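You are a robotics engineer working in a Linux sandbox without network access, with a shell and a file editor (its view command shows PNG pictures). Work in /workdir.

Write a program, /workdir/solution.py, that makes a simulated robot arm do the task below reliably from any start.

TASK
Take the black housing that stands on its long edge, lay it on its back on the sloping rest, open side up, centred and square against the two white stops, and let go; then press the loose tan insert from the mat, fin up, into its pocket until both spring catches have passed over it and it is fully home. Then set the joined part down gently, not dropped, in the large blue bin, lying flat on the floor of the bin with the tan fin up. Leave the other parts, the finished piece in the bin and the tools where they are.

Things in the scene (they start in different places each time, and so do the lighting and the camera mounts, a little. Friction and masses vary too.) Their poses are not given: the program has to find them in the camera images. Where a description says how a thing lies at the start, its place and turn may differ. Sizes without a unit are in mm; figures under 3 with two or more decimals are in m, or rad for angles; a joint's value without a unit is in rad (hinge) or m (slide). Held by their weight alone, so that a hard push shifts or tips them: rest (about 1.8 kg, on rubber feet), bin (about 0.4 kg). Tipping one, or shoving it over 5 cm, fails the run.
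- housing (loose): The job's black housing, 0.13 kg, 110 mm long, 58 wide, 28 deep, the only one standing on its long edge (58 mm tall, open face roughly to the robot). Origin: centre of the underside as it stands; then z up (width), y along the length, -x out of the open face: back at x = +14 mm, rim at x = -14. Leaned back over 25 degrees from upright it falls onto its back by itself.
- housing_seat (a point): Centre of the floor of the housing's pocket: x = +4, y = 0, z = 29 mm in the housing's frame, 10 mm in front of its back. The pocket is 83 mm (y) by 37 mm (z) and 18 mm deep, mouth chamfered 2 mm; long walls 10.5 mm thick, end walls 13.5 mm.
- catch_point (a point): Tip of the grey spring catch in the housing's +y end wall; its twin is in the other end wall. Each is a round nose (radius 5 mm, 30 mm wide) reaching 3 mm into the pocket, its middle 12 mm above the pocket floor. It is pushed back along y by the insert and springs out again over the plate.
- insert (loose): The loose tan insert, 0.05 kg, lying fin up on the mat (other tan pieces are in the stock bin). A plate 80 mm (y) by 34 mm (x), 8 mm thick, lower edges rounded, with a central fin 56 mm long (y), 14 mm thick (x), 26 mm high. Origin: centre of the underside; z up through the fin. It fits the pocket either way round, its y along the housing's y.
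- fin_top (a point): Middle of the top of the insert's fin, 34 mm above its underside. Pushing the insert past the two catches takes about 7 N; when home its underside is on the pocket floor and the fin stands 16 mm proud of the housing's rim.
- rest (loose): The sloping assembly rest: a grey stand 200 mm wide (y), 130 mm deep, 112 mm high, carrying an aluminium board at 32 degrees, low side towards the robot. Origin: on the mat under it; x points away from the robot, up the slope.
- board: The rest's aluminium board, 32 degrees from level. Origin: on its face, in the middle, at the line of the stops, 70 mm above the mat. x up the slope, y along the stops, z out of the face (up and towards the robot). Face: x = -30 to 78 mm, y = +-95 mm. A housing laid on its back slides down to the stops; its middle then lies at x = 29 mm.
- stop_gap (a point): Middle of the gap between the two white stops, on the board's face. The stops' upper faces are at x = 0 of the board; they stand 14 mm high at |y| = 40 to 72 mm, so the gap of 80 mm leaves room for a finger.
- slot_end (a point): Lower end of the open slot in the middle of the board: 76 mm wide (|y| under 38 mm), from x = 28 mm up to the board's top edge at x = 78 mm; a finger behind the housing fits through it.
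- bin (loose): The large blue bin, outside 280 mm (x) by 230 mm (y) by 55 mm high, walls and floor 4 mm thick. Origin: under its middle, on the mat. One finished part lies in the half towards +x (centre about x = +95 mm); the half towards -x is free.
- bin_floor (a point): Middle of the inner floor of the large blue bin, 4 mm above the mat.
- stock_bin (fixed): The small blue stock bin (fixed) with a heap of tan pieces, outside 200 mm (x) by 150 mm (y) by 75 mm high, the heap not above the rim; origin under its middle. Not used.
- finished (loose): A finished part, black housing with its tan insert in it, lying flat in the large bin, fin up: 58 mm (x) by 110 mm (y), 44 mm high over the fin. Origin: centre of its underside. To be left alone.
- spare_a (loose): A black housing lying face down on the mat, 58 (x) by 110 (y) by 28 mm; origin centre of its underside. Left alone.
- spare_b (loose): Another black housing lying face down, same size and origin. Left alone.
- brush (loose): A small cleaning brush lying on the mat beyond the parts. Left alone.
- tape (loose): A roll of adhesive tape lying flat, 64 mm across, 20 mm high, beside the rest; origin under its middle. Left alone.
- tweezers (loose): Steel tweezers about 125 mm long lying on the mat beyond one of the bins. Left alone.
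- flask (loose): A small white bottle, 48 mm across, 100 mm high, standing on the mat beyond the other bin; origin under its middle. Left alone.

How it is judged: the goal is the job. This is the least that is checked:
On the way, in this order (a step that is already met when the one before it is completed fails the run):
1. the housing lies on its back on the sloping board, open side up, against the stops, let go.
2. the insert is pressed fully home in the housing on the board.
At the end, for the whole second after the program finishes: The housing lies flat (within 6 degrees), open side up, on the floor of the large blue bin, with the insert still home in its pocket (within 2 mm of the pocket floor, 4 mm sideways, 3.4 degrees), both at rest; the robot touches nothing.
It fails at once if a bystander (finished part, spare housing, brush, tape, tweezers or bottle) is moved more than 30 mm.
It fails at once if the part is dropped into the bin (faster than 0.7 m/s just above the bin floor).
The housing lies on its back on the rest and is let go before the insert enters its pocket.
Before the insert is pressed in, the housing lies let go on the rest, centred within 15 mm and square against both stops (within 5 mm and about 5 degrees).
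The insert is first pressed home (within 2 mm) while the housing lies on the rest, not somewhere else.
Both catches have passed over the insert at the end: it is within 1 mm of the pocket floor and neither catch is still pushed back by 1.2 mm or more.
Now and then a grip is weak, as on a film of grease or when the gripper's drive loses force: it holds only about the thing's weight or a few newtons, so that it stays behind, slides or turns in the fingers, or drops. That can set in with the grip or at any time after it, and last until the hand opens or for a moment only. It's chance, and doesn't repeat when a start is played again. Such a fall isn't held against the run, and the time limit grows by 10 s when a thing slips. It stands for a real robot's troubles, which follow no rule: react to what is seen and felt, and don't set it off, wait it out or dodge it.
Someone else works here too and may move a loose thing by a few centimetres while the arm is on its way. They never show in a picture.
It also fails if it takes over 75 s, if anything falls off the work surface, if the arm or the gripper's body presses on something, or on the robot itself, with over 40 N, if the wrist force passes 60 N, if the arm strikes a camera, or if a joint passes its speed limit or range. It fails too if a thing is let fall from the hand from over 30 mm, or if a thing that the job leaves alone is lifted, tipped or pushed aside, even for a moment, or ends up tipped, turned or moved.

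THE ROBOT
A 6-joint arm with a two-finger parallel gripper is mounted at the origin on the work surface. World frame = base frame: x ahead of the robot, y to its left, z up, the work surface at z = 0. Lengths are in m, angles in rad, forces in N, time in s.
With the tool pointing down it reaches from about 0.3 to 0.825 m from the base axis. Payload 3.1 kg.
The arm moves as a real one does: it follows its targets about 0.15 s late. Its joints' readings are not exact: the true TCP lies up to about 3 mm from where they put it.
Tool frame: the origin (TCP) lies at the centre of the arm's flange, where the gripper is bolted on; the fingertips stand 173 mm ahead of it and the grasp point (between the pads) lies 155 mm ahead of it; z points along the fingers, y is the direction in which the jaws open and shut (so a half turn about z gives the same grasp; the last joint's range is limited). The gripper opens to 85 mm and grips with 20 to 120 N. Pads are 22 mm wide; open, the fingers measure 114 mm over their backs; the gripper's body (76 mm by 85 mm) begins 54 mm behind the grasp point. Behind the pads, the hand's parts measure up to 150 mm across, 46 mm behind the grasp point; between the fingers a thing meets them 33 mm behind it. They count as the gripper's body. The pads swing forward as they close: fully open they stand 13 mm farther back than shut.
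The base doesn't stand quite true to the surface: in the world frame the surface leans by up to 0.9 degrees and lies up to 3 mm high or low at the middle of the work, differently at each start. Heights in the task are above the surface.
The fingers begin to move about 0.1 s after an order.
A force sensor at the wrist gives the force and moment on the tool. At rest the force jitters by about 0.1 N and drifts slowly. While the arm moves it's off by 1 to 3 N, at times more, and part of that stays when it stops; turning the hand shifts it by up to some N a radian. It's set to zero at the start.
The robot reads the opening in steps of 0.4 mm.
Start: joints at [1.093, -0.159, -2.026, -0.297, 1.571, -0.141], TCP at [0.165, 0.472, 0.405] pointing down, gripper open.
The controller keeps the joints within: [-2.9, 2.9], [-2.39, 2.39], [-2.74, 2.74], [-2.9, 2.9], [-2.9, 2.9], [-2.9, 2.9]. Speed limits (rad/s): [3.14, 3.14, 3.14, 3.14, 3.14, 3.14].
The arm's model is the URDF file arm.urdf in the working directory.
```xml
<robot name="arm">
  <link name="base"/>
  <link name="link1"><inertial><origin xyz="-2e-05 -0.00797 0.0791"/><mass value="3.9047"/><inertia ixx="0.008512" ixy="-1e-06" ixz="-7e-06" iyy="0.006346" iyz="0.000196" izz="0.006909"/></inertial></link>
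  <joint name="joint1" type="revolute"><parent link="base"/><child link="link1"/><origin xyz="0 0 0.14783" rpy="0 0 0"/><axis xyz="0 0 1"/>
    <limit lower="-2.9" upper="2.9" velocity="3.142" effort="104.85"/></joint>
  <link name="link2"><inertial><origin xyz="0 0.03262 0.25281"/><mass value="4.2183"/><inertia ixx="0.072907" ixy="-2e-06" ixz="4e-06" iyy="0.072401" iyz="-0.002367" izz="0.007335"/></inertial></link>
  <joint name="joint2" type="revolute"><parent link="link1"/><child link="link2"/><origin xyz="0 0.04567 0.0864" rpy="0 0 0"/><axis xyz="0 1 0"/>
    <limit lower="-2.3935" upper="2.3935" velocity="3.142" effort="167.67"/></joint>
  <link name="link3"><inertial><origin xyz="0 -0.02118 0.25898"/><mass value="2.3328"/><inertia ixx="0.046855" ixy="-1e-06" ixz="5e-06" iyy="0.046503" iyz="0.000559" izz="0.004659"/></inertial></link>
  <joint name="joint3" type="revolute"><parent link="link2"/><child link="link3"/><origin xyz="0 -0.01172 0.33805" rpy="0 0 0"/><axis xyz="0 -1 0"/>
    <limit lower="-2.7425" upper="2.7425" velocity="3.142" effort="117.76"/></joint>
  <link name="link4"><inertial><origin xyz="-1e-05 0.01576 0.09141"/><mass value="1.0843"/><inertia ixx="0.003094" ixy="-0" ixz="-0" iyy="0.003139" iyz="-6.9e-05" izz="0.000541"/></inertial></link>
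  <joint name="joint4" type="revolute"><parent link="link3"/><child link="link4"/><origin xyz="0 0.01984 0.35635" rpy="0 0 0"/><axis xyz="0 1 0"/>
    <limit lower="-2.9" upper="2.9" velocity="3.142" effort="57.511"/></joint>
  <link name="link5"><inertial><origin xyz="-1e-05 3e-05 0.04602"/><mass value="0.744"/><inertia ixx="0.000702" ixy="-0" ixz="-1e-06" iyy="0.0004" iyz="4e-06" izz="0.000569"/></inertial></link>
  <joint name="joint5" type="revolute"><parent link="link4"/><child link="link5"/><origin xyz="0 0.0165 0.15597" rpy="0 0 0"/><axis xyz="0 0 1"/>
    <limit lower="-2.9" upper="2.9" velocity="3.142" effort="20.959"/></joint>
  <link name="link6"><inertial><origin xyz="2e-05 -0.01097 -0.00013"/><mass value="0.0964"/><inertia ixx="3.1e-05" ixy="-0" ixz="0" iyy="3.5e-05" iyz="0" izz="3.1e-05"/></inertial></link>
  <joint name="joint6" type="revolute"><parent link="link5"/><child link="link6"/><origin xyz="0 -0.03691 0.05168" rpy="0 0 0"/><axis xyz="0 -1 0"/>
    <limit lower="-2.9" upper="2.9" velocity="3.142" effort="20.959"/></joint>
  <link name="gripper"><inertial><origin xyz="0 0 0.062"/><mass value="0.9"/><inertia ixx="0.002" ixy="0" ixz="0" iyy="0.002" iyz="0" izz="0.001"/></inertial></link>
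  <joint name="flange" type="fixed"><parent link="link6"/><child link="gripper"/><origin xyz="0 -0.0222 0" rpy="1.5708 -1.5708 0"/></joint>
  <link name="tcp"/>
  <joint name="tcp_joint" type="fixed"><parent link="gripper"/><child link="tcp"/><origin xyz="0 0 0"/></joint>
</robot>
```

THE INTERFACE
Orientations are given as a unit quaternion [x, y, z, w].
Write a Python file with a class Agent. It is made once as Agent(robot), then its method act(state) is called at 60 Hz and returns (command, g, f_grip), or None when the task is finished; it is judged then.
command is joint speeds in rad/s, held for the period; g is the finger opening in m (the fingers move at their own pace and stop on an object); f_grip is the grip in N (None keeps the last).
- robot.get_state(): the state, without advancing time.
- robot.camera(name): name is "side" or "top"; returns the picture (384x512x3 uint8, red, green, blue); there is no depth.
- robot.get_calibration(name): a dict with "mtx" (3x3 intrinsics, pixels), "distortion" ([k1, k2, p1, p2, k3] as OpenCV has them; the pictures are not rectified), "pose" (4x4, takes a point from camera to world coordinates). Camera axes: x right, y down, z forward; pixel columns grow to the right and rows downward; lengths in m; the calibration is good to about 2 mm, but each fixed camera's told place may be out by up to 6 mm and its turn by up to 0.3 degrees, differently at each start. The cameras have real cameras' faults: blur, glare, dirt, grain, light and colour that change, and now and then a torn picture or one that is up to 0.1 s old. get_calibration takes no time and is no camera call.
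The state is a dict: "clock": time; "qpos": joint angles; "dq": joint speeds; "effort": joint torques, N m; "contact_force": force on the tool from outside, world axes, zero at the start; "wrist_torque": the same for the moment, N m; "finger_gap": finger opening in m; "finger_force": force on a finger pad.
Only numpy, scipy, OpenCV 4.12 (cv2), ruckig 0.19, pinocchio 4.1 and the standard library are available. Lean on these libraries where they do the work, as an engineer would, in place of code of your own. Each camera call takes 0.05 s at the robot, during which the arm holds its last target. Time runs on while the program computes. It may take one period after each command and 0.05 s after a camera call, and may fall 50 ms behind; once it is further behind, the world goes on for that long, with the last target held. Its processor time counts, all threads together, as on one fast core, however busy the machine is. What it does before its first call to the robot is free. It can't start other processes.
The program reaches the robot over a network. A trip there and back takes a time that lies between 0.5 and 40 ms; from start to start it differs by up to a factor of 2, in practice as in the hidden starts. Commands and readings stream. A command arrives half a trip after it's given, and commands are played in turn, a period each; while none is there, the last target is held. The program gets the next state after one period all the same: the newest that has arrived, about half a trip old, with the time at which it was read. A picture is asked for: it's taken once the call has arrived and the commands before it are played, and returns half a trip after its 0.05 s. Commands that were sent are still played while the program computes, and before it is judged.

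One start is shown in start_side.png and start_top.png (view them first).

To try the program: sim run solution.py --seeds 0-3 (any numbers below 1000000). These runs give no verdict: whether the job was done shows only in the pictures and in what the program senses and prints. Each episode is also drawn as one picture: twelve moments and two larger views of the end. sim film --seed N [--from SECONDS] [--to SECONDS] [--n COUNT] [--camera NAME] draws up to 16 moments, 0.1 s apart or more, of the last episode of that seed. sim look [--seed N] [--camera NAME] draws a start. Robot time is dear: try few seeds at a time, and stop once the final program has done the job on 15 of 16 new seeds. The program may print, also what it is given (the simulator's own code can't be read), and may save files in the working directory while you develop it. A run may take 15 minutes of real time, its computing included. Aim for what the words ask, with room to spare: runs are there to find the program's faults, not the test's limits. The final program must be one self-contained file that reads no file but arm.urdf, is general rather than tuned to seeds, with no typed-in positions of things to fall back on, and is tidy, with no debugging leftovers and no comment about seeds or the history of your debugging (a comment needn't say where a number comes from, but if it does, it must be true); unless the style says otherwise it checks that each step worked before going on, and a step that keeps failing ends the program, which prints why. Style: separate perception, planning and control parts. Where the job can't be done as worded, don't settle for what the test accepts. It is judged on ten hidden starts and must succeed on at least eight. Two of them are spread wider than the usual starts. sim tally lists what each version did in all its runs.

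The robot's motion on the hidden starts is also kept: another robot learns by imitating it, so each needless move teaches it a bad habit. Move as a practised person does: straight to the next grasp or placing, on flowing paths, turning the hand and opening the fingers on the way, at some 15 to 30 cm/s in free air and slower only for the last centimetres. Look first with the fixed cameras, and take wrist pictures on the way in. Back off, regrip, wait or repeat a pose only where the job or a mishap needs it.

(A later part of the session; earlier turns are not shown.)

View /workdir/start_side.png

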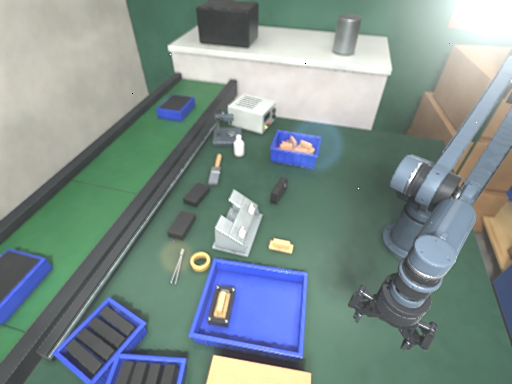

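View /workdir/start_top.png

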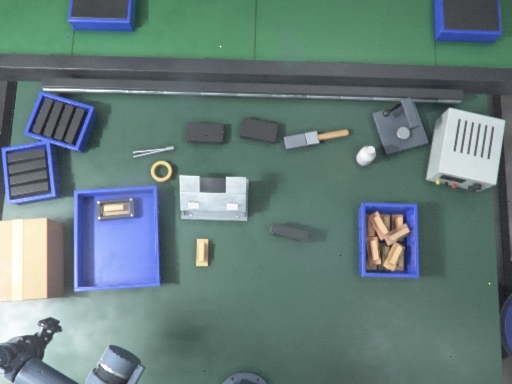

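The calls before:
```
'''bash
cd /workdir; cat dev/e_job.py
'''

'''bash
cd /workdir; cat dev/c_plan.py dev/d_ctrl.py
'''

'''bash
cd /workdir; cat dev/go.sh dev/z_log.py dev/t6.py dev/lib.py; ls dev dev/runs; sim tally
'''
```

```text


# ------------------------------------------------------------------------------------------------
# The job
# ------------------------------------------------------------------------------------------------
HOVER = 0.05                # height above a grasp or a placing from which the last look is taken
MAX_MISHAPS = 5


class Agent:
    def __init__(self, robot):
        self.arm = Arm()
        self.kinematics = self.arm.kinematics
        self.scene = Scene(robot, self.arm)
        self.held = None            # the body in the hand, in the tool frame
        self.taken_at = None        # the tool pose at which it was picked up
        self.way_out = None         # the pose towards which the next journey sets out
        self.retaken = False        # the last mishap was met by simply taking the part again
        self.in_pocket = False      # the insert lies in the housing's pocket
        self.joined = False         # and is pressed home
        self.script = self.job()

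    def act(self, state):
        self.arm.sense(state)
        try:
            next(self.script)
        except StopIteration:
            return None
        except Failure as reason:
            print(f"Giving up: {reason}.")
            return None
        return self.arm.command()

    def mark(self, *a):  #D
        pass  #D
  #D
    def keep(self, *a, **k):  #D
        pass  #D
  #D
    def job(self):
        for _ in range(4):
            missing = self.scene.survey()
            if not missing:
                break
            yield from self.arm.wait(0.5)
        else:
            raise Failure(f"the {missing} cannot be found in the pictures")
        yield
        for attempt in range(MAX_MISHAPS + 1):
            try:
                if attempt:
                    yield from self.recover()
                yield from self.remaining_steps()
                return
            except Mishap as mishap:
                print(f"At {self.arm.state['clock']:.1f} s: {mishap}.")
        raise Failure("a step keeps going wrong")

    def remaining_steps(self):
        scene = self.scene
        if scene.housing.posture is STANDING or not (self.joined or self.housing_ready()):
            yield from self.lay_housing()
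        if not self.joined:
            yield from self.fit_insert()
            yield from self.regrip()
        elif scene.housing.tints == IN_BIN:
            return
        else:
            yield from self.pick("housing", ACROSS_WIDTH, self.in_bin)
        yield from self.deliver()

    # Where things have to go, as tool poses for a held body

    def on_rest(self, held, now):
        return tool_for(self.kinematics, self.scene.board @ frame(0.004) @ ON_STOPS, held, now)

    def leaning_on_rest(self, held, _now):
        return plan_lean(self.kinematics, self.scene.board, held, 0.028)

    def at_home(self, held, now):
        return tool_for(self.kinematics, self.scene.housing.pose @ SEATED, held, now)

    def in_bin(self, held, now):
        return tool_for(self.kinematics, self.scene.bin_floor @ BIN_PLACE, held, now)

    def above(self, tool):
        return eased(self.kinematics, tool @ frame(z=-HOVER))

    # Moves that the steps share

    def obstacles(self, target=None):
        scene = self.scene
        loose = [scene.housing] + ([] if self.in_pocket else [scene.insert])
        loose = [body for body in loose if body is not target and not (self.held and body.shape is self.held.shape)]
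        return [scene.bin.but(shape=BIN_WALLS), scene.stock, scene.rest] + loose

    def travel(self, goal, arrive, exit_speed=0.0, opening=None):
        """Go to the goal in one sweep, clear of everything."""
        arm = self.arm
        load = skin(hand_shape(arm.gap if opening is None else opening))
        if self.held:
            load = np.r_[load, apply(self.held.pose, skin(self.held.shape))]
        turn_back = 0.0 if self.way_out is None else 0.08
        poses, self.way_out = route(arm.aim, self.way_out, goal, arrive, load, self.obstacles()), None
        yield from arm.follow(poses, CRUISE, exit_speed, opening, turn_back)

    def move_over(self, goal):
        """Go after a thing that has been moved."""
        self.arm.pace = 0.0
        yield from self.arm.follow(through(self.arm.aim, goal), 1.5 * APPROACH)

    def pick(self, name, pinch, destination, check=None):
        """Fetch the housing or the insert. Just above it, look whether it is still there, and call check."""
        arm, scene = self.arm, self.scene

        def plan(body):
            def effort(pose):
                return turn_needed(arm.aim, pose) + 0.9 * turn_needed(pose, destination(in_hand(body, pose), pose))
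            return plan_pinch(self.kinematics, body, pinch, self.obstacles(body), effort)

        body = getattr(scene, name)
        grasp, opening = plan(body)
        self.mark('to ' + name)  #D
        if distance(arm.aim, self.above(grasp)) > 0.02:
            yield from self.travel(self.above(grasp), 0.04 * UP, APPROACH, opening)
        else:
            yield from arm.release(opening, 1.0, nearly=0.02)
        for _ in range(4):
            scene.look(at=None if check else body)
            if check:
                check()
            seen = scene.track(body)
            self.keep('pick', scene.views, held=body, B=scene.fixtures, arm=scene.arm_bodies)  #D
            self.mark('looked', len(scene.views), '%.2f' % scene.score(body), None if seen is None else seen.middle - body.middle)  #D
            if seen is None:
                raise Mishap(f"the {name} is no longer where it was")
            if seen is body:
                break
            body = seen
            setattr(scene, name, body)
            grasp, arm.opening = plan(body)
            yield from self.move_over(self.above(grasp))
        yield from self.take(pinch, grasp, in_hand(body, grasp))

    def take(self, pinch, grasp, held):
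        arm = self.arm
        self.way_out = self.above(grasp)
        yield from arm.follow(through(arm.aim, grasp), APPROACH)
        yield from arm.pinch(pinch.width)
        self.mark('pinched', arm.gap, (arm.pose[:3, 3] - grasp[:3, 3]) / MM)  #D
        self.held, self.taken_at = held, grasp

    def set_down(self, tool, up):
        """Lower what is held onto its place, the last of the way by feel."""
        arm = self.arm
        height = (tips_of(arm.aim) - tips_of(tool)) @ up
        way = [shifted(tool, h * up) for h in (0.028, 0.014) if h < height - 0.004]
        if way:
            yield from arm.follow(through(arm.aim, *way), APPROACH, CREEP)
        self.mark('creep')  #D
        # In a weak grip the part slides up between the pads instead of pushing back.
        touched = yield from arm.touch(-up, (tips_of(arm.aim) - tips_of(tool)) @ up + (0.003 if arm.weak else 0.02))
        if arm.lost or not (touched or arm.weak):
            raise Mishap("the part did not touch down where it should")
        self.mark('touch', (arm.pose[:3, 3] - tool[:3, 3]) / MM)  #D
        self.held = None

    # The steps

    def housing_ready(self):
        """Whether the housing lies on the board, centred and square against the stops."""
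        housing = self.scene.housing
        x, y = (housing.place @ inv(ON_STOPS))[:2, 3]
        square = abs(x) < 0.004 and abs(heading(housing.place)) < 4 * DEG
        return housing.tints == ON_METAL and square and abs(y) < 0.012

    def check_housing(self):
        self.scene.track_fixture("rest")
        self.keep('onboard', self.scene.views, held=self.scene.housing, B=self.scene.fixtures, arm=self.scene.arm_bodies)  #D
        if not self.scene.fit_on_board() or not self.housing_ready():
            raise Mishap("the housing does not lie square against the stops")
        self.mark('on board', twist_of(self.scene.housing.place)[:2] * 1000, '%.2f' % self.scene.score(self.scene.housing))  #D

    def lay_housing(self):
        """Lay the housing on the board.

        A standing one is held across its depth and stood above the stops, leaning back past its balance;
        the back finger then lowers it as it opens into the slot.
        """
        arm, scene = self.arm, self.scene
        standing = scene.housing.posture is STANDING
        destination = self.leaning_on_rest if standing else self.on_rest
        up = UP if standing else scene.board[:3, 2]

        def above_rest():
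            tool = destination(self.held, arm.aim)
            return righted(tool, HOVER * UP, 3 * DEG) if standing else self.above(tool)

        pinch = ACROSS_WIDTH if not standing else ACROSS_DEPTH._replace(depth=0.013) if self.in_pocket else ACROSS_DEPTH
        yield from self.pick("housing", pinch, destination)
        yield from self.travel(above_rest(), 0.025 * UP)
        scene.look()
        if scene.track_fixture("rest"):
            yield from self.move_over(above_rest())
            scene.look()
        seen, slipped = scene.fit_in_hand(self.held.but(tints=ON_METAL))
        self.keep('inhand', scene.views, held=self.held.but(support=scene.tool @ self.held.support), B=scene.fixtures, arm=scene.arm_bodies)  #D
        self.mark('housing in hand', slipped, None if seen is None else twist_of(seen.place) * 1000)  #D
        if slipped:
            self.held = seen
        tool = destination(self.held, arm.aim)
        lean = np.arccos(-tool[2, 2])
        self.mark('lean', round(lean / DEG))  #D
        yield from self.set_down(tool, up)
        scene.housing = Body(HOUSING, scene.board, ON_STOPS, tints=ON_METAL)
        if self.in_pocket and not self.joined:
            scene.insert = scene.insert.but(support=scene.housing.pose)
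        if standing and lean < 31 * DEG:
            # Too upright to be sure that it falls back: the front finger tips it over.
            yield from arm.release(0.040, 0.08)
            back = np.cross(scene.board[:3, 1], -tool[:3, 2])
            yield from arm.follow(through(arm.aim, righted(arm.aim, 0.016 * back - 0.003 * UP, 5 * DEG)), APPROACH)
        yield from arm.release(FULL_OPENING, 0.09)
        self.way_out = righted(arm.aim, -0.045 * arm.aim[:3, 2], 10 * DEG * standing)

    def align_insert(self):
        """Bring the insert over the pocket and measure the two in the same pictures, so that the errors
        of the cameras and of the grasp drop out."""
        arm, scene = self.arm, self.scene

        def over_pocket():
            rise = (RIM_HEIGHT + 0.02) * scene.board[:3, 2]
            return eased(self.kinematics, shifted(self.at_home(self.held, arm.aim), rise))

        yield from self.travel(over_pocket(), 0.035 * UP)
        for _ in range(3):
            yield from arm.settle()
            scene.look(2)
            scene.track_fixture("rest")
            self.keep('insert', scene.views, held=self.held.but(support=scene.tool @ self.held.support), B=scene.fixtures + [scene.housing], arm=scene.arm_bodies)  #D
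            seen, _ = scene.fit_in_hand(self.held)
            if seen is None or not scene.fit_on_board([seen.but(support=scene.tool @ seen.support)]):
                raise Mishap("the insert or the housing is not seen over the rest")
            self.held = seen
            self.mark('insert in hand', twist_of(seen.place) * 1000, twist_of(scene.housing.place)[:2] * 1000)  #D
            goal = over_pocket()
            if distance(goal, arm.aim) < 0.014 and turn_between(goal, arm.aim) < 5 * DEG:
                return
            yield from self.move_over(goal)

    def fit_insert(self):
        """Press the insert home: past the catches to a firm stop at the depth of the pocket's floor."""
        arm, scene = self.arm, self.scene
        yield from self.pick("insert", ACROSS_FIN, self.at_home, self.check_housing)
        if not self.in_pocket:
            yield from self.align_insert()
        home, board = self.at_home(self.held, arm.aim), scene.board[:3, :3]
        for _ in range(4):
            # If the fin slides in the fingers, their tips come down on the plate and push it home.
            stop = yield from arm.press(home, board[:, 2], 0.021, self.held.pose[2, 3] - TIP)
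            self.mark('pressed', stop and (round(stop.height / MM, 1), round(stop.stroke / MM, 1), stop.contact @ board / MM), (tips_of(arm.pose) - tips_of(home)) @ board / MM)  #D
            if stop is None:
                break
            if stop.height < (0.013 if stop.stroke > 0.009 else 0.007):
                self.in_pocket = self.joined = True
                self.held = None
                return
            # It stands on the rim: lift it off, and try again away from where it touched.
            home = shifted(home, board @ (-0.003 * np.clip(stop.contact @ board / (0.017, 0.04, 1), -1, 1)))
            yield from arm.follow(through(arm.aim, shifted(home, (stop.height + 0.007) * board[:, 2])), APPROACH)
            yield from arm.settle()
        self.way_out = self.above(arm.aim)
        raise Mishap("the insert did not go home")

    def regrip(self):
        """Change the grip from the fin to the housing, which the catches alone would not carry."""
        arm, housing = self.arm, self.scene.housing
        normal = housing.pose[:3, 2]
        grasp, opening = plan_pinch(self.kinematics, housing, ACROSS_WIDTH, [self.scene.stock],
                                    lambda pose: turn_needed(arm.aim, pose))
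        held, offset = in_hand(housing, grasp), tips_of(arm.pose) - tips_of(grasp)
        grasp = shifted(grasp, offset - (offset @ normal) * normal)
        clear = max(0.006, ACROSS_WIDTH.depth + 0.016 - offset @ normal)
        arm.width, arm.opening = None, ACROSS_FIN.width + 0.006
        yield from arm.wait(0.1)
        yield from arm.follow(through(arm.aim, shifted(arm.aim, clear * normal)), APPROACH)
        yield from arm.release(opening, 1.0, nearly=0.025)
        yield from self.take(ACROSS_WIDTH, grasp, held)

    def deliver(self):
        """Set the joined part down in the free half of the bin, and look that it lies there."""
        arm, scene = self.arm, self.scene

        def above_bin():
            return shifted(self.in_bin(self.held, arm.aim), 0.075 * UP)

        yield from self.travel(above_bin(), 0.035 * UP, APPROACH)
        scene.look(at=scene.bin)
        self.keep('bin', scene.views, held=self.held.but(support=scene.tool @ self.held.support), B=scene.fixtures, arm=scene.arm_bodies)  #D
        if scene.track_fixture("bin"):
            yield from self.move_over(above_bin())
        yield from self.set_down(self.in_bin(self.held, arm.aim), UP)
        scene.housing = Body(HOUSING, scene.bin_floor, BIN_PLACE, tints=IN_BIN)
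        yield from arm.release(FULL_OPENING, nearly=0.012)
        yield from arm.follow(through(arm.aim, shifted(arm.aim, 0.11 * UP)))
        scene.look()
        self.keep('end', scene.views, held=scene.housing, B=scene.fixtures, arm=scene.arm_bodies)  #D
        if not scene.joined_in_bin():
            raise Mishap("the joined part is not seen lying in the bin")

    def recover(self):
        """Put back what is still held and find out where the parts are now, drawing aside if need be."""
        arm, scene = self.arm, self.scene
        held, arm.pace = self.held, 0.0
        if held and not arm.lost:
            if distance(arm.aim, self.taken_at) > 0.1:
                yield from self.travel(self.above(self.taken_at), 0.02 * UP)
            yield from self.set_down(self.taken_at, -self.taken_at[:3, 2])
            yield from arm.release(min(arm.gap + 0.025, FULL_OPENING))
        self.held, arm.width = None, None
        if held and distance(arm.aim, self.taken_at) < 0.14 and not self.retaken:
            self.retaken = True
            yield from arm.follow(through(arm.aim, self.above(self.taken_at)))
            scene.look(2)
            body = scene.housing if held.shape is HOUSING else scene.insert
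            self.mark('stayed?', scene.score_in_place(body))  #D
            if scene.score_in_place(body) > 0.45:
                return
        self.retaken = False
        spot, tried = tips_of(arm.pose), []
        for _ in range(3):
            self.way_out = self.above(arm.aim)
            tried.append(vantage(self.kinematics, list(scene.cameras.values()), arm.aim, spot, tried))
            yield from self.travel(tried[-1], STILL)
            scene.look(2)
            self.keep('recover', scene.views, held=scene.housing, B=scene.fixtures, arm=scene.arm_bodies)  #D
            missing = self.take_stock()
            self.mark('stock', missing, scene.housing.tints, scene.housing.middle, scene.housing.posture is STANDING, scene.insert.middle, scene.insert.posture is ON_SIDE, self.in_pocket, self.joined)  #D
            if not missing:
                return
        raise Failure(missing)

    def take_stock(self):
        """Work out from the last pictures how far the job has got. Returns what is amiss, if anything."""
        scene = self.scene
        scene.track_fixture("rest")
        scene.track_fixture("bin")
        if not scene.find_housing():
            return "the housing cannot be found lying in a way that it can be picked up"
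        if scene.housing.posture is STANDING and self.joined:
            self.in_pocket = self.joined = not scene.find_insert()
            return None
        insert = None if scene.housing.posture is STANDING else scene.insert_in(scene.housing)
        if insert:
            scene.insert, offset = insert, (inv(SEATED) @ insert.place)[:3, 3]
            self.joined = self.joined and offset[2] < 0.006
            self.in_pocket = self.joined or (offset[2] < 0.016 and np.hypot(*offset[:2]) < 0.004)
            return None
        if scene.housing.posture is FLAT and not shows_screws(scene.housing, scene.views[0], scene.arm_bodies):
            return "the housing has fallen face down"
        self.in_pocket = self.joined = False
        if not scene.find_insert():
            return "the insert cannot be found"
        return "the insert has fallen on its side" if scene.insert.posture is ON_SIDE else None
```

```text


# ------------------------------------------------------------------------------------------------
# Planning
# ------------------------------------------------------------------------------------------------
DOWN = frame(roll=np.pi)
TIP = 0.173                 # flange to the tips of the shut fingers
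FULL_OPENING = 0.085
CRUISE = 0.28               # speed of the fingertips in free air
JOINT_CRUISE = 1.6
CORNERING = 1.3             # sideways acceleration in bends
STILL = np.zeros(3)

# A pinch across a body's x: the width held, the height of its top, how far below that the tips go,
# and the openings and the shifts along the body to choose from, best first.
Pinch = collections.namedtuple("Pinch", "width top depth openings shifts")
ACROSS_DEPTH = Pinch(0.028, 0.058, 0.019, (0.064, 0.054, 0.046), (0.0, 0.009, -0.009, 0.016, -0.016))
ACROSS_WIDTH = Pinch(0.058, 0.028, 0.016, (0.085, 0.076), (0.0, 0.012, -0.012, 0.022, -0.022))
ACROSS_FIN = Pinch(0.014, 0.034, 0.011, (0.048, 0.038, 0.030), (0.0,))


def tip_length(opening):
    return TIP - 0.013 * (opening / FULL_OPENING) ** 2.5


def tips_of(pose):
    return pose[..., :3, 3] + TIP * pose[..., :3, 2]


def distance(a, b):
    return np.linalg.norm(tips_of(a) - tips_of(b))


def hand_shape(opening):
    """The gripper and the wrist behind it, in the tool frame."""
    gap, tip = opening / MM / 2, tip_length(opening) / MM
    knuckle = 63 + 12 * opening / FULL_OPENING
    solids = [box((-x, x), (-y, y), (-90, z)) for x, y, z in ((38, 15, 80), (29, 29, 90), (15, 40, 101))]
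    for s in (-1, 1):
        solids += [prism([(0, 60), (s * knuckle, 62), (s * knuckle, 108), (0, 122)], 0, (-15, 15)),
                   prism([(s * gap, 106), (s * knuckle, 106), (s * (gap + 14), tip - 36), (s * gap, tip - 36)],
                         0, (-14, 14)),
                   prism([(s * gap, tip - 36), (s * (gap + 14), tip - 36), (s * (gap + 9), tip), (s * gap, tip)],
                         0, (-11, 11))]
    return Shape(*solids)


class Kinematics:
    LINKS = {2: Shape(box((-50, 50), (-20, 90), (-60, 390))), 3: Shape(box((-42, 42), (-75, 50), (-50, 400))),
             4: Shape(box((-42, 42), (-35, 60), (-45, 245)))}

    def __init__(self):
        self.model = pin.buildModelFromUrdf("arm.urdf")
        self.data = self.model.createData()
        self.tcp = self.model.getFrameId("tcp")

    def forward(self, q):
        pin.framesForwardKinematics(self.model, self.data, q)
        return self.data.oMf[self.tcp].homogeneous.copy()

    def inverse(self, pose, q):
        """The joint angles next to q that give the pose, or None if it is out of reach."""
        goal = pin.SE3(pose)
        for _ in range(40):
            jacobian = pin.computeFrameJacobian(self.model, self.data, q, self.tcp)
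            pin.framesForwardKinematics(self.model, self.data, q)
            error = pin.log6(self.data.oMf[self.tcp].actInv(goal)).vector
            if error @ error < 1e-11:
                inside = np.all(abs(q) < self.model.upperPositionLimit - 0.015)
                return q if inside and q[2] < -0.15 else None
            step = np.linalg.solve(jacobian.T @ jacobian + 1e-6 * np.eye(6), jacobian.T @ error)
            q = q + step * min(1.0, 0.4 / abs(step).max())
        return None

    def solve(self, pose):
        """Joint angles for the pose with the elbow up and bent and the last joint clear of its limits."""
        bearing = np.arctan2(pose[1, 3], pose[0, 3])
        q = self.inverse(pose, np.array([bearing, 0.3, -1.7, -0.4, np.pi / 2, bearing - to_chart(pose)[5]]))
        return q if q is not None and q[2] < -0.38 and abs(q[5]) < 2.7 else None

    def comfortable(self, pose):
        return self.solve(pose) is not None

    def bodies(self, q, opening):
        """The hand and the links, as things that hide others from the cameras."""
        hand = Body(hand_shape(opening), self.forward(q))
        return [hand] + [Body(shape, self.data.oMi[k].homogeneous.copy()) for k, shape in self.LINKS.items()]


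def to_chart(pose):
    """A tool pose as fingertip position, tilt from pointing down (x, y) and turn, for interpolation."""
    axis = np.cross(UP, -pose[:3, 2])
    tilt = axis * np.arccos(np.clip(-pose[2, 2], -1, 1)) / (np.linalg.norm(axis) + 1e-12)
    tip = tips_of(pose)
    bearing = np.arctan2(tip[1], tip[0])
    turn = heading(pin.exp3(-tilt) @ pose[:3, :3])
    return np.r_[tip, tilt[:2], bearing + (turn - bearing + np.pi) % (2 * np.pi) - np.pi]


def from_chart(rows):
    poses = np.tile(np.eye(4), (len(rows), 1, 1))
    tilt, turn = Rotation.from_rotvec(rows[:, 3:] * (1, 1, 0)), Rotation.from_rotvec(rows[:, 3:] * (0, 0, 1))
    poses[:, :3, :3] = (tilt * turn).as_matrix() @ DOWN[:3, :3]
    poses[:, :3, 3] = rows[:, :3] - TIP * poses[:, :3, 2]
    return poses


def righted(pose, vector, angle):
    """The tool pose with its tips shifted and its tilt made smaller by an angle."""
    row = to_chart(pose)
    row[:3] += vector
    row[3:5] *= max(0.0, 1 - angle / (np.linalg.norm(row[3:5]) + 1e-9))
    return from_chart(row[None])[0]


def eased(kinematics, pose):
    """The tool pose, tilted less if that is needed to keep the elbow from folding up near the base."""
    for angle in np.arange(0, 21, 2) * DEG:
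        q = kinematics.solve(righted(pose, STILL, angle))
        if q is not None and q[2] > -2.67:
            return righted(pose, STILL, angle)
    return pose


def turn_needed(a, b):
    return abs(to_chart(a)[5] - to_chart(b)[5])


def skin(shape):
    """Corners and edge middles of a shape."""
    return np.r_[shape.points, shape.corners[:, Shape.EDGES[:, :2]].mean(2).reshape(-1, 3)]


def clearance(poses, points, obstacles):
    """The least distance from the obstacles of points carried by the tool, at each of the poses."""
    cloud = (poses[:, :3, :3] @ points.T).transpose(0, 2, 1) + poses[:, None, :3, 3]
    gaps = [body.distance(cloud.reshape(-1, 3)) for body in obstacles]
    return np.min(gaps, 0).reshape(len(poses), -1).min(1)


def curve(waypoints, count=12):
    """Poses along a smooth curve from the first chart row to the last that rounds off those between."""
    degree = min(3, len(waypoints) - 1)
    knots = np.r_[[0] * degree, np.linspace(0, 1, len(waypoints) - degree + 1), [1] * degree]
    return from_chart(BSpline(knots, np.array(waypoints), degree)(np.linspace(0, 1, count)))


def through(*poses):
    return curve([to_chart(pose) for pose in poses])


def bowed(row, radius):
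    """The chart row, moved away from the base if its tips are nearer to it than the radius."""
    return np.r_[row[:2] * max(1.0, radius / np.hypot(*row[:2])), row[2:]]


def route(start, leave, goal, arrive, load, obstacles, margin=0.028):
    """Poses from start to goal that set out towards the pose `leave` and come in from the side `arrive`.

    The stretch between keeps clear of the base, where the elbow would fold up, and is arched until the
    tool points `load` pass the obstacles by the margin.
    """
    a, b = to_chart(start), to_chart(goal)
    first = [a] if leave is None else [a, (a + to_chart(leave)) / 2, to_chart(leave)]
    last = [to_chart(righted(goal, arrive, 4 * DEG)), b]
    ends = np.array([first[-1], last[0]])
    middle = []
    for share in (0.15, 0.5, 0.85):
        row, radius = (1 - share, share) @ ends, (1 - share, share) @ np.hypot(*ends.T[:2])
        outward_tilt = max(0.0, np.cross(np.r_[row[3:5], 0], UP)[:2] @ -row[:2] / radius)
        middle.append(bowed(row, min(radius, 0.39 + 0.2 * outward_tilt)))
    best = -np.inf, None
    for arch in np.arange(0, 0.15, 0.02):
        poses = curve(first + list(middle + np.outer((0.9, 1.0, 0.9), np.r_[arch * UP, STILL])) + last, 40)
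        gaps, tips = clearance(poses, load, obstacles), tips_of(poses)
        near_ends = [gaps[k] - 0.004 + 0.2 * np.linalg.norm(tips - tips[k], axis=1) for k in (0, -1)]
        spare = np.min(gaps - np.minimum(margin, np.minimum(*near_ends)))
        if spare >= 0:
            return poses
        if spare > best[0] + 0.002:
            best = spare, poses
    return best[1]


class Trajectory:
    """Joint angles along a row of poses, over a progress that is the tips' path length, or more
    where the path bends or the joints have to turn fast."""

    def __init__(self, kinematics, q, poses):
        joints = [q]
        for pose in poses[1:]:
            joints.append(kinematics.inverse(pose, joints[-1]))
            if joints[-1] is None:
                raise Mishap("the way there is out of the arm's reach")
        steps = np.linalg.norm(np.diff(tips_of(poses), axis=0), axis=1)
        turns = abs(np.diff(joints, axis=0)).max(1) * CRUISE / JOINT_CRUISE
        tangents = np.diff(tips_of(poses), axis=0) / (steps[:, None] + 1e-9)
        bends = np.linalg.norm(np.gradient(tangents, axis=0), axis=1)
        corners = gaussian_filter1d(CRUISE * np.sqrt(bends * steps / CORNERING), 1.5, mode="nearest")
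        progress = np.r_[0, np.cumsum((steps ** 4 + turns ** 4 + corners ** 4) ** 0.25 + 1e-7)]
        self.length, self.joints = progress[-1], CubicSpline(progress, joints)


def plan_pinch(kinematics, body, pinch, obstacles, effort):
    """The tool pose and opening that keep clear of the obstacles; effort(pose) picks the way round."""
    options = []
    for shift, opening in itertools.product(pinch.shifts, pinch.openings):
        poses = [body.footing @ frame(0, shift, pinch.top - pinch.depth + tip_length(pinch.width), yaw=yaw) @ DOWN
                 for yaw in (np.pi / 2, -np.pi / 2)]
        poses = [pose for pose in poses if kinematics.comfortable(pose)]
        if poses:
            pose = min(poses, key=effort)
            options.append((clearance(pose[None], skin(hand_shape(opening)), obstacles)[0], pose, opening))
            if options[-1][0] > 0.008:
                break
    if not options:
        raise Failure("a part lies out of the arm's reach")
    return max(options, key=lambda option: option[0])[1:]


def in_hand(body, tool):
    """The body as held by the tool: its support is the plane between the pads, in the tool frame."""
    pads = frame(z=TIP - 0.010, roll=np.pi / 2)
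    return body.but(support=pads, place=FLAT, posture=inv(tool @ pads) @ body.pose)


def tool_for(kinematics, target, held, now):
    """The tool pose that puts a held body, either way round, at the target with the least turning."""
    poses = [target @ flip @ inv(held.pose) for flip in (FLAT, HALF_TURN)]
    return min(poses, key=lambda pose: turn_needed(pose, now) + 10 * (not kinematics.comfortable(pose)))


def plan_lean(kinematics, board, held, height):
    """How to set down a housing held across its depth: leaned back as far as the arm reaches, its foot
    just above the stops. Returns the tool pose; the arm also reaches `height` above it."""
    for lean in np.arange(44, 13, -2) * DEG:
        lift = np.pi / 2 - SLOPE - lean
        tool = board @ frame(0.014 * np.tan(lift) + 0.004) @ frame(pitch=-lift) @ ON_STOPS @ inv(held.pose)
        if kinematics.comfortable(shifted(tool, height * UP)):
            return tool
    raise Failure("the rest is out of the arm's reach")


def vantage(kinematics, cameras, now, spot, tried):
    """A tool pose near the spot from which the arm hides least of it, away from the poses tried."""
    probe, options = Body(Shape(box((-80, 80), (-80, 80), (0, 50))), frame(*spot[:2])), []
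    for angle in np.arange(0, 360, 30) * DEG:
        x, y = spot[:2] + 0.2 * np.array([np.cos(angle), np.sin(angle)])
        pose = from_chart(np.array([[x, y, 0.19, 0, 0, np.clip(to_chart(now)[5], -np.pi / 2, np.pi / 2)]]))[0]
        q = kinematics.solve(pose)
        if q is not None and 0.3 < np.hypot(x, y) < 0.68 and x > 0.15:
            arm = kinematics.bodies(q, FULL_OPENING)
            repeats = sum(distance(pose, other) < 0.2 for other in tried)
            options.append((in_sight(probe, cameras, arm) - repeats - 0.2 * np.hypot(x, y), angle, pose))
    return max(options)[2] if options else shifted(now, 0.05 * UP)


# ------------------------------------------------------------------------------------------------
# Control
# ------------------------------------------------------------------------------------------------
PERIOD = 1 / 60
LAG = 0.15                  # by which the arm follows its targets
START_JOINTS = np.array([1.093, -0.159, -2.026, -0.297, 1.571, -0.141])
GRIP_FORCE = 70.0
APPROACH, CREEP, PRESS_SPEED = 0.11, 0.025, 0.018
TOUCH_FORCE, PRESS_FORCE, BUMP_FORCE = 4.5, 15.0, 20.0

# Where a press was stopped: the height above home, the stroke since the first resistance was felt,
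# and the point of contact as seen from the tool's axis.
Stop = collections.namedtuple("Stop", "height stroke contact")


class Arm:
    """Turns motions into one command per period. The motions are generators that yield once a period."""

    def __init__(self):
        self.kinematics = Kinematics()
        self.state = self.sent = self.target = None
        self.opening, self.pace, self.width = FULL_OPENING, 0.0, None   # width: of the thing that is held
        self.wrenches = collections.deque(maxlen=10)

    def sense(self, state):
        self.state = state
        self.wrenches.append(np.r_[state["contact_force"], state["wrist_torque"]])
        if self.sent is None:
            # The controller's first target is the start pose, which the joints are still settling to.
            q = np.array(state["qpos"])
            self.sent = self.target = START_JOINTS if abs(q - START_JOINTS).max() < 0.02 else q

    def command(self):
        speed = (self.target - self.sent) / PERIOD
        speed *= min(1.0, 2.4 / (abs(speed).max() + 1e-9))
        self.sent = self.sent + speed * PERIOD
        return speed, self.opening, GRIP_FORCE

    @property
    def pose(self):
        return self.kinematics.forward(np.array(self.state["qpos"]))

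    @property
    def aim(self):
        return self.kinematics.forward(self.target)

    @property
    def gap(self):
        return min(self.state["finger_gap"], FULL_OPENING)

    @property
    def lost(self):
        """Whether the fingers have shut on the place of the thing they held."""
        return self.width is not None and self.gap < self.width - 0.006

    @property
    def weak(self):
        """Whether the pads press on the held thing with only a little of the force asked for."""
        return self.width is not None and self.state["finger_force"] < 0.2 * GRIP_FORCE

    def wrench(self, periods=2):
        return np.mean(list(self.wrenches)[-periods:], 0)

    def bodies(self, q):
        return self.kinematics.bodies(np.array(q), self.gap)

    def steer(self, pose):
        q = self.kinematics.inverse(pose, self.target)
        if q is None:
            raise Mishap("the arm is at the end of its reach")
        self.target = q

    def wait(self, seconds):
        for _ in range(round(seconds / PERIOD)):
            yield

    def settle(self, speed=0.012):
        """Wait until the fingertips have all but stopped."""
        tips = collections.deque(maxlen=4)
        for _ in range(40):
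            tips.append(tips_of(self.pose))
            if len(tips) == 4 and np.linalg.norm(tips[-1] - tips[0]) < 3 * PERIOD * speed:
                return
            yield

    def follow(self, poses, speed=CRUISE, exit_speed=0.0, opening=None, turn_back=0.0):
        """Run along the poses, from the pace the last motion left. The fingers go to `opening` on the way.

        Brakes if the held thing is lost, or if the grip is felt to weaken within the first `turn_back`.
        """
        path = Trajectory(self.kinematics, self.target, poses)
        timer, now, then = ruckig.Ruckig(1, PERIOD), ruckig.InputParameter(1), ruckig.OutputParameter(1)
        usable = np.sqrt(0.4 * path.length)
        now.current_position, now.current_velocity = [0.0], [min(self.pace, usable)]
        now.target_position, now.target_velocity = [path.length], [min(exit_speed, usable)]
        now.max_velocity, now.max_acceleration, now.max_jerk = [speed], [0.9], [7.0]
        result, trouble, self.pace = ruckig.Result.Working, None, 0.0
        limit = max(BUMP_FORCE, np.linalg.norm(self.wrench()[:3]) + 10)
        while result == ruckig.Result.Working:
            result = timer.update(now, then)
            then.pass_to_input(now)
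            progress = then.new_position[0]
            self.target = path.joints(progress)
            if opening is not None and progress > min(0.1, path.length / 2):
                self.opening = opening
            yield
            if np.linalg.norm(self.wrench(3)[:3]) > limit:
                self.target = np.array(self.state["qpos"]) - 0.05 * np.array(self.state["dq"])
                raise Mishap("the hand bumped into something")
            if not trouble and (self.lost or (self.weak and progress < turn_back)):
                trouble = "the part slipped out of the fingers" if self.lost else "the grip went weak"
                now.control_interface, now.target_velocity = ruckig.ControlInterface.Velocity, [0.0]
                now.max_acceleration, now.max_jerk = [1.8], [20.0]
        if trouble:
            raise Mishap(trouble)
        self.pace = now.target_velocity[0]

    def touch(self, direction, travel):
        """Creep along a direction until something pushes back. Returns whether it did."""
        start, zero, gone, self.pace = self.aim, self.wrench(10), 0.0, 0.0
        while gone < travel and not self.lost:
            gone += CREEP * PERIOD
            self.steer(shifted(start, gone * direction))
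            yield
            if (zero - self.wrench())[:3] @ direction > TOUCH_FORCE:
                self.steer(shifted(start, (gone - CREEP * LAG) * direction))
                return True
        return False

    def pinch(self, width):
        """Shut the fingers; they have to stop on a thing of the given width."""
        self.opening, gaps = 0.0, []
        while len(gaps) < 16 or (gaps[-5] - gaps[-1] > 0.0005 and len(gaps) < 120):
            yield
            gaps.append(self.gap)
        if abs(self.gap - width) > 0.005:
            raise Mishap(f"the fingers shut to {self.gap / MM:.0f} mm, not on a part of {width / MM:.0f} mm")
        self.width = width

    def release(self, opening, speed=0.15, nearly=0.004):
        """Open the fingers at a given speed, and wait until they are nearly there."""
        self.width, self.opening = None, min(opening, max(self.opening, self.gap))
        for _ in range(150):
            if self.opening == opening and self.gap > opening - nearly:
                return
            self.opening = min(opening, self.opening + speed * PERIOD)
            yield
        self.opening = max(0.0, self.gap - 0.008)
        raise Mishap("the fingers do not open")

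    def press(self, home, normal, overrun, reach):
        """Push towards the tool pose `home` along -normal until a firm stop, or `overrun` past it.

        On the way in, the tool is steered onto the line through `home`; near the work it gives way to
        side forces, and near home it turns about the pads' normal until what it holds lies level.
        `reach` is how far that thing extends beyond the tips. Returns a Stop, or None if there was none.
        """
        def aside(vector):
            return vector - (vector @ normal) * normal

        def offset(pose):
            return (pose @ pivot - home @ pivot)[:3, 3]

        zero, start, pivot = self.wrench(8), self.aim, frame(z=TIP + reach)
        height = first_height = offset(start) @ normal
        astray, give = aside(offset(start)), np.zeros(3)
        turn = pin.log3(home[:3, :3].T @ start[:3, :3])
        level = firm_for = speed = self.pace = 0.0
        first_felt = None
        for _ in range(round(7 / PERIOD)):
            pose, (force, moment) = self.pose, np.split(self.wrench() - zero, 2)
            push, above = force @ normal, offset(pose) @ normal
            moment = moment - np.cross(pivot[2, 3] * pose[:3, 2], force)
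            rocking = moment @ pose[:3, 1] if above < 0.01 else 0.0
            if self.lost or above < -overrun:
                return None
            if first_felt is None and push > 3.5:
                first_felt = above

            if push > PRESS_FORCE and not firm_for:
                height, firm_for = height + speed * LAG * 0.9, PERIOD
            elif firm_for:
                firm_for = firm_for + PERIOD if push > 0.5 * PRESS_FORCE else 0.0
            if firm_for > 0.3 and (abs(rocking) < 0.02 * push or firm_for > 1.8):
                return Stop(above, first_felt - above, np.cross(normal, moment) / push)

            if firm_for:
                speed = 0.00012 * (PRESS_FORCE + 3 - push)
            else:
                to_rim = above - RIM_HEIGHT
                unsettled = np.linalg.norm(aside(offset(pose)) - give) > 0.0015 and 0.004 < to_rim < 0.009
                wanted = 0.005 if unsettled else PRESS_SPEED * (2.2 if to_rim > 0.014 else 1.0)
                speed += np.clip(wanted - speed, -0.2 * PERIOD, 0.2 * PERIOD)
                if to_rim < 0.004:
                    side = aside(force)
                    give = give + 0.0012 * PERIOD * side * max(0.0, 1 - 1.2 / (np.linalg.norm(side) + 1e-9))
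            height, astray = height - speed * PERIOD, astray * 0.88
            level += 0.25 * PERIOD * np.sign(rocking) * max(0.0, abs(rocking) - 0.2)
            share = np.clip((height - 0.01) / max(first_height - 0.01, 0.005), 0, 1)
            turned = home @ pivot @ nudge(np.r_[STILL, share * turn + (0, level, 0)]) @ inv(pivot)
            self.steer(shifted(turned, height * normal + astray + give))
            yield
        return None
```

```text
cd /workdir; cat dev/[a-e]_*.py dev/z_log.py > dev/trial.py; sim run dev/trial.py --seeds $1 | sed 's/np\.float..//g'


import pickle, time, traceback, os
np.set_printoptions(precision=4,suppress=True,linewidth=200)
Base=Agent
def plain(b): return dict(corners=b.shape.corners,tints=b.tints,support=b.support,place=b.place,posture=b.posture)
class Spy:
    def __init__(s,r,log): s.r,s.log=r,log
    def get_state(s): return s.r.get_state()
    def get_calibration(s,n):
        c=s.r.get_calibration(n); s.log['cal_'+n]=c; return c
    def camera(s,n):
        p=s.r.camera(n); len(s.log['pics'])<6 and s.log['pics'].append((len(s.log['t']),n,p)); return p
class Agent(Base):
    def __init__(s,robot):
        s.log=dict(t=[],marks=[],keep=[],pics=[])
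        super().__init__(Spy(robot,s.log))
    def mark(s,*a):
        s.log['marks'].append((len(s.log['t']),a[0])); print('%.2f'%s.arm.state['clock'],*a)
    def keep(s,name,views,**k):
        s.log['keep'].append(dict(name=name,tick=len(s.log['t']),npic=len(s.log['pics']),poses=[v.camera.pose for v in views],names=[n for v in views for n,c in s.scene.cameras.items() if c is v.camera],images=[v.image.round().astype(np.uint8) for v in views],**{a:(plain(b) if isinstance(b,Body) else [plain(x) for x in b]) for a,b in k.items()}))
    def act(s,state):
        try: out=super().act(state)
        except Exception: print(traceback.format_exc()); out=None
        s.log['t'].append(dict(state,sent=s.arm.sent,g=s.arm.opening))
        if out is None or state['clock']>73:
            f=f'dev/runs/r{time.time_ns()//10**8%10**7:07d}.pkl'; pickle.dump(s.log,open(f,'wb')); print(f); return None
        return out
src=open('dev/t1.py').read()
exec(src[:src.index('_find=find')])
def scene(L,k):
    S=Scene(R(L),A());S.views=views_of(L,k);S.cameras=dict(zip(k.get('names',('top','side')),[v.camera for v in S.views]))
    B=[body(x) for x in k['B']]
    S.bin,S.stock,S.rest=[b.but(shape=s) for b,s in zip(B,(BIN,STOCK,REST))];S.arm_bodies=[body(x) for x in k['arm']];return S
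if __name__=='__main__':
 for f in sorted(glob.glob('dev/runs/*.pkl'))[1:]:
    L=pickle.load(open(f,'rb'))
    for k in L['keep']:
        if k['name']=='end':
            S=scene(L,k);S.housing=body(k['held']).but(shape=HOUSING);O=S.clutter(S.housing)
            h=refine(search(S.housing,S.views,O,.02,(0.,)),S.views,O);i=S.insert_in(h)
            print(f[-11:],'end %.2f'%S.score(h),None if i is None else (twist_of(i.place)*1000,round(match(i,S.views,S.arm_bodies+[h.but(shape=POCKET_WALLS)]),2)),shows_screws(h,S.views[0],S.arm_bodies))
        if k['name']=='onboard':
            S=scene(L,k);S.housing=body(k['held']).but(shape=HOUSING);O=S.clutter(S.housing);S.fit_on_board();raw=refine(S.housing,S.views,O)
            print(f[-11:],'board %.2f'%S.score(raw),twist_of(raw.place)[[0,1,5]]*1000,'ins',S.insert_in(S.housing),shows_screws(S.housing,S.views[0],S.arm_bodies),'rest %.2f'%S.score(S.rest))
import glob,pickle,time,sys
exec(''.join(open(f).read() for f in sorted(glob.glob('dev/[a-d]_*.py'))))
np.set_printoptions(precision=3,suppress=True,linewidth=200)
def draw(view,bodies,c,r=45,s=5,others=(),gain=1):
    c=np.round(view.camera.project(c)).astype(int); c=np.clip(c,r,(512-r,384-r))
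    im=np.clip(view.image[c[1]-r:c[1]+r,c[0]-r:c[0]+r,::-1]*max(1,min(3,80/view.mat[1])),0,255).astype(np.uint8)
    im=cv2.resize(im,None,fx=s,fy=s,interpolation=cv2.INTER_CUBIC)
    for k,b in enumerate(bodies):
        p=(view.camera.project(view.camera.outline(b,[o for o in others if o is not b])[0])-c+r+0.5)*s-0.5
        for u in p: cv2.circle(im,tuple(np.round(u).astype(int)),1,[(0,0,255),(0,255,255),(255,255,0)][k%3],-1)
    return im
def body(d): return Body(Shape(*d["corners"]),d["support"],d["place"],d["posture"],d["tints"])
def views_of(L,k):
    out=[]
    for n,p,im in zip(k.get('names',('top','side')),k['poses'],k['images']):
        c=Camera(L['cal_'+n]);c.pose=p;v=View(c,[im.astype(np.float32)]);v.image=im.astype(np.float32);out.append(v)
    return out
def plot(series,marks,W=1900,H=230):
    ims=[]
    for name,Y in series:
        Y=np.array(Y,float).reshape(len(Y),-1);im=np.full((H,W,3),255,np.uint8);lo,hi=Y.min(),Y.max()+1e-9
        y0=int(H-5-(0-lo)/(hi-lo)*(H-10));cv2.line(im,(0,y0),(W,y0),(200,200,200))
        for t,m in marks:
            x=int(t/len(Y)*W);cv2.line(im,(x,0),(x,H),(180,180,180));cv2.putText(im,m,(x,H-5),0,0.4,(0,0,0))
        for k in range(Y.shape[1]):
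            cv2.polylines(im,[np.c_[np.arange(len(Y))/len(Y)*W,H-5-(Y[:,k]-lo)/(hi-lo)*(H-10)].astype(np.int32)],False,[(0,0,255),(0,160,0),(255,0,0),(0,0,0),(200,0,200),(0,160,160)][k],1,cv2.LINE_AA)
        cv2.putText(im,f'{name} [{lo:.3f},{hi:.3f}]',(5,15),0,0.5,(0,0,0));cv2.line(im,(0,H-1),(W,H-1),(0,0,0));ims.append(im)
    return np.vstack(ims)
dev:
a_geom.py
b_perc.py
c_plan.py
ca.py
d_ctrl.py
data
dims.py
dry.py
e_job.py
feat.py
go.sh
grab.py
j.py
kin.py
kv.py
lib.py
pl.py
runs
t1.py
t2.py
t3.py
t4.py
t5.py
t6.py
tear.py
trial.py
z_log.py

dev/runs:
r2206314.pkl
r2212000.pkl
r2212027.pkl
r2212238.pkl
r2212258.pkl
r2214271.pkl
r2214278.pkl
r2214279.pkl
r2214292.pkl
r2214439.pkl
r2214460.pkl
r2214463.pkl
r2214477.pkl
r2217517.pkl
r2223182.pkl
r2223232.pkl
r2223295.pkl
r2223713.pkl
r2223980.pkl
r2224012.pkl
version 1, dev/grab.py: 2 runs, on seeds 0-1; peak wrist force 1 N, highest fall 0 mm, largest shift of a thing to be left alone 0 mm
version 2, dev/grab.py: 18 runs, on seeds 2-19; peak wrist force 1 N, highest fall 0 mm, largest shift of a thing to be left alone 0 mm
version 3, dev/trial.py: 1 runs, on seeds 7; peak wrist force 20 N, highest fall 28 mm, largest shift of a thing to be left alone 2 mm
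version 4, dev/trial.py: 4 runs, on seeds 1-4; peak wrist force 25 N, highest fall 2 mm, largest shift of a thing to be left alone 0 mm
version 5, dev/trial.py: 8 runs, on seeds 20-27; peak wrist force 0 N, highest fall 0 mm, largest shift of a thing to be left alone 0 mm
version 6, dev/trial.py: 2 runs, on seeds 20-21; peak wrist force 21 N, highest fall 1 mm, largest shift of a thing to be left alone 0 mm
version 7, dev/trial.py: 6 runs, on seeds 20,22-26; peak wrist force 22 N, highest fall 1 mm, largest shift of a thing to be left alone 0 mm
The program as it stands hasn't run.
```

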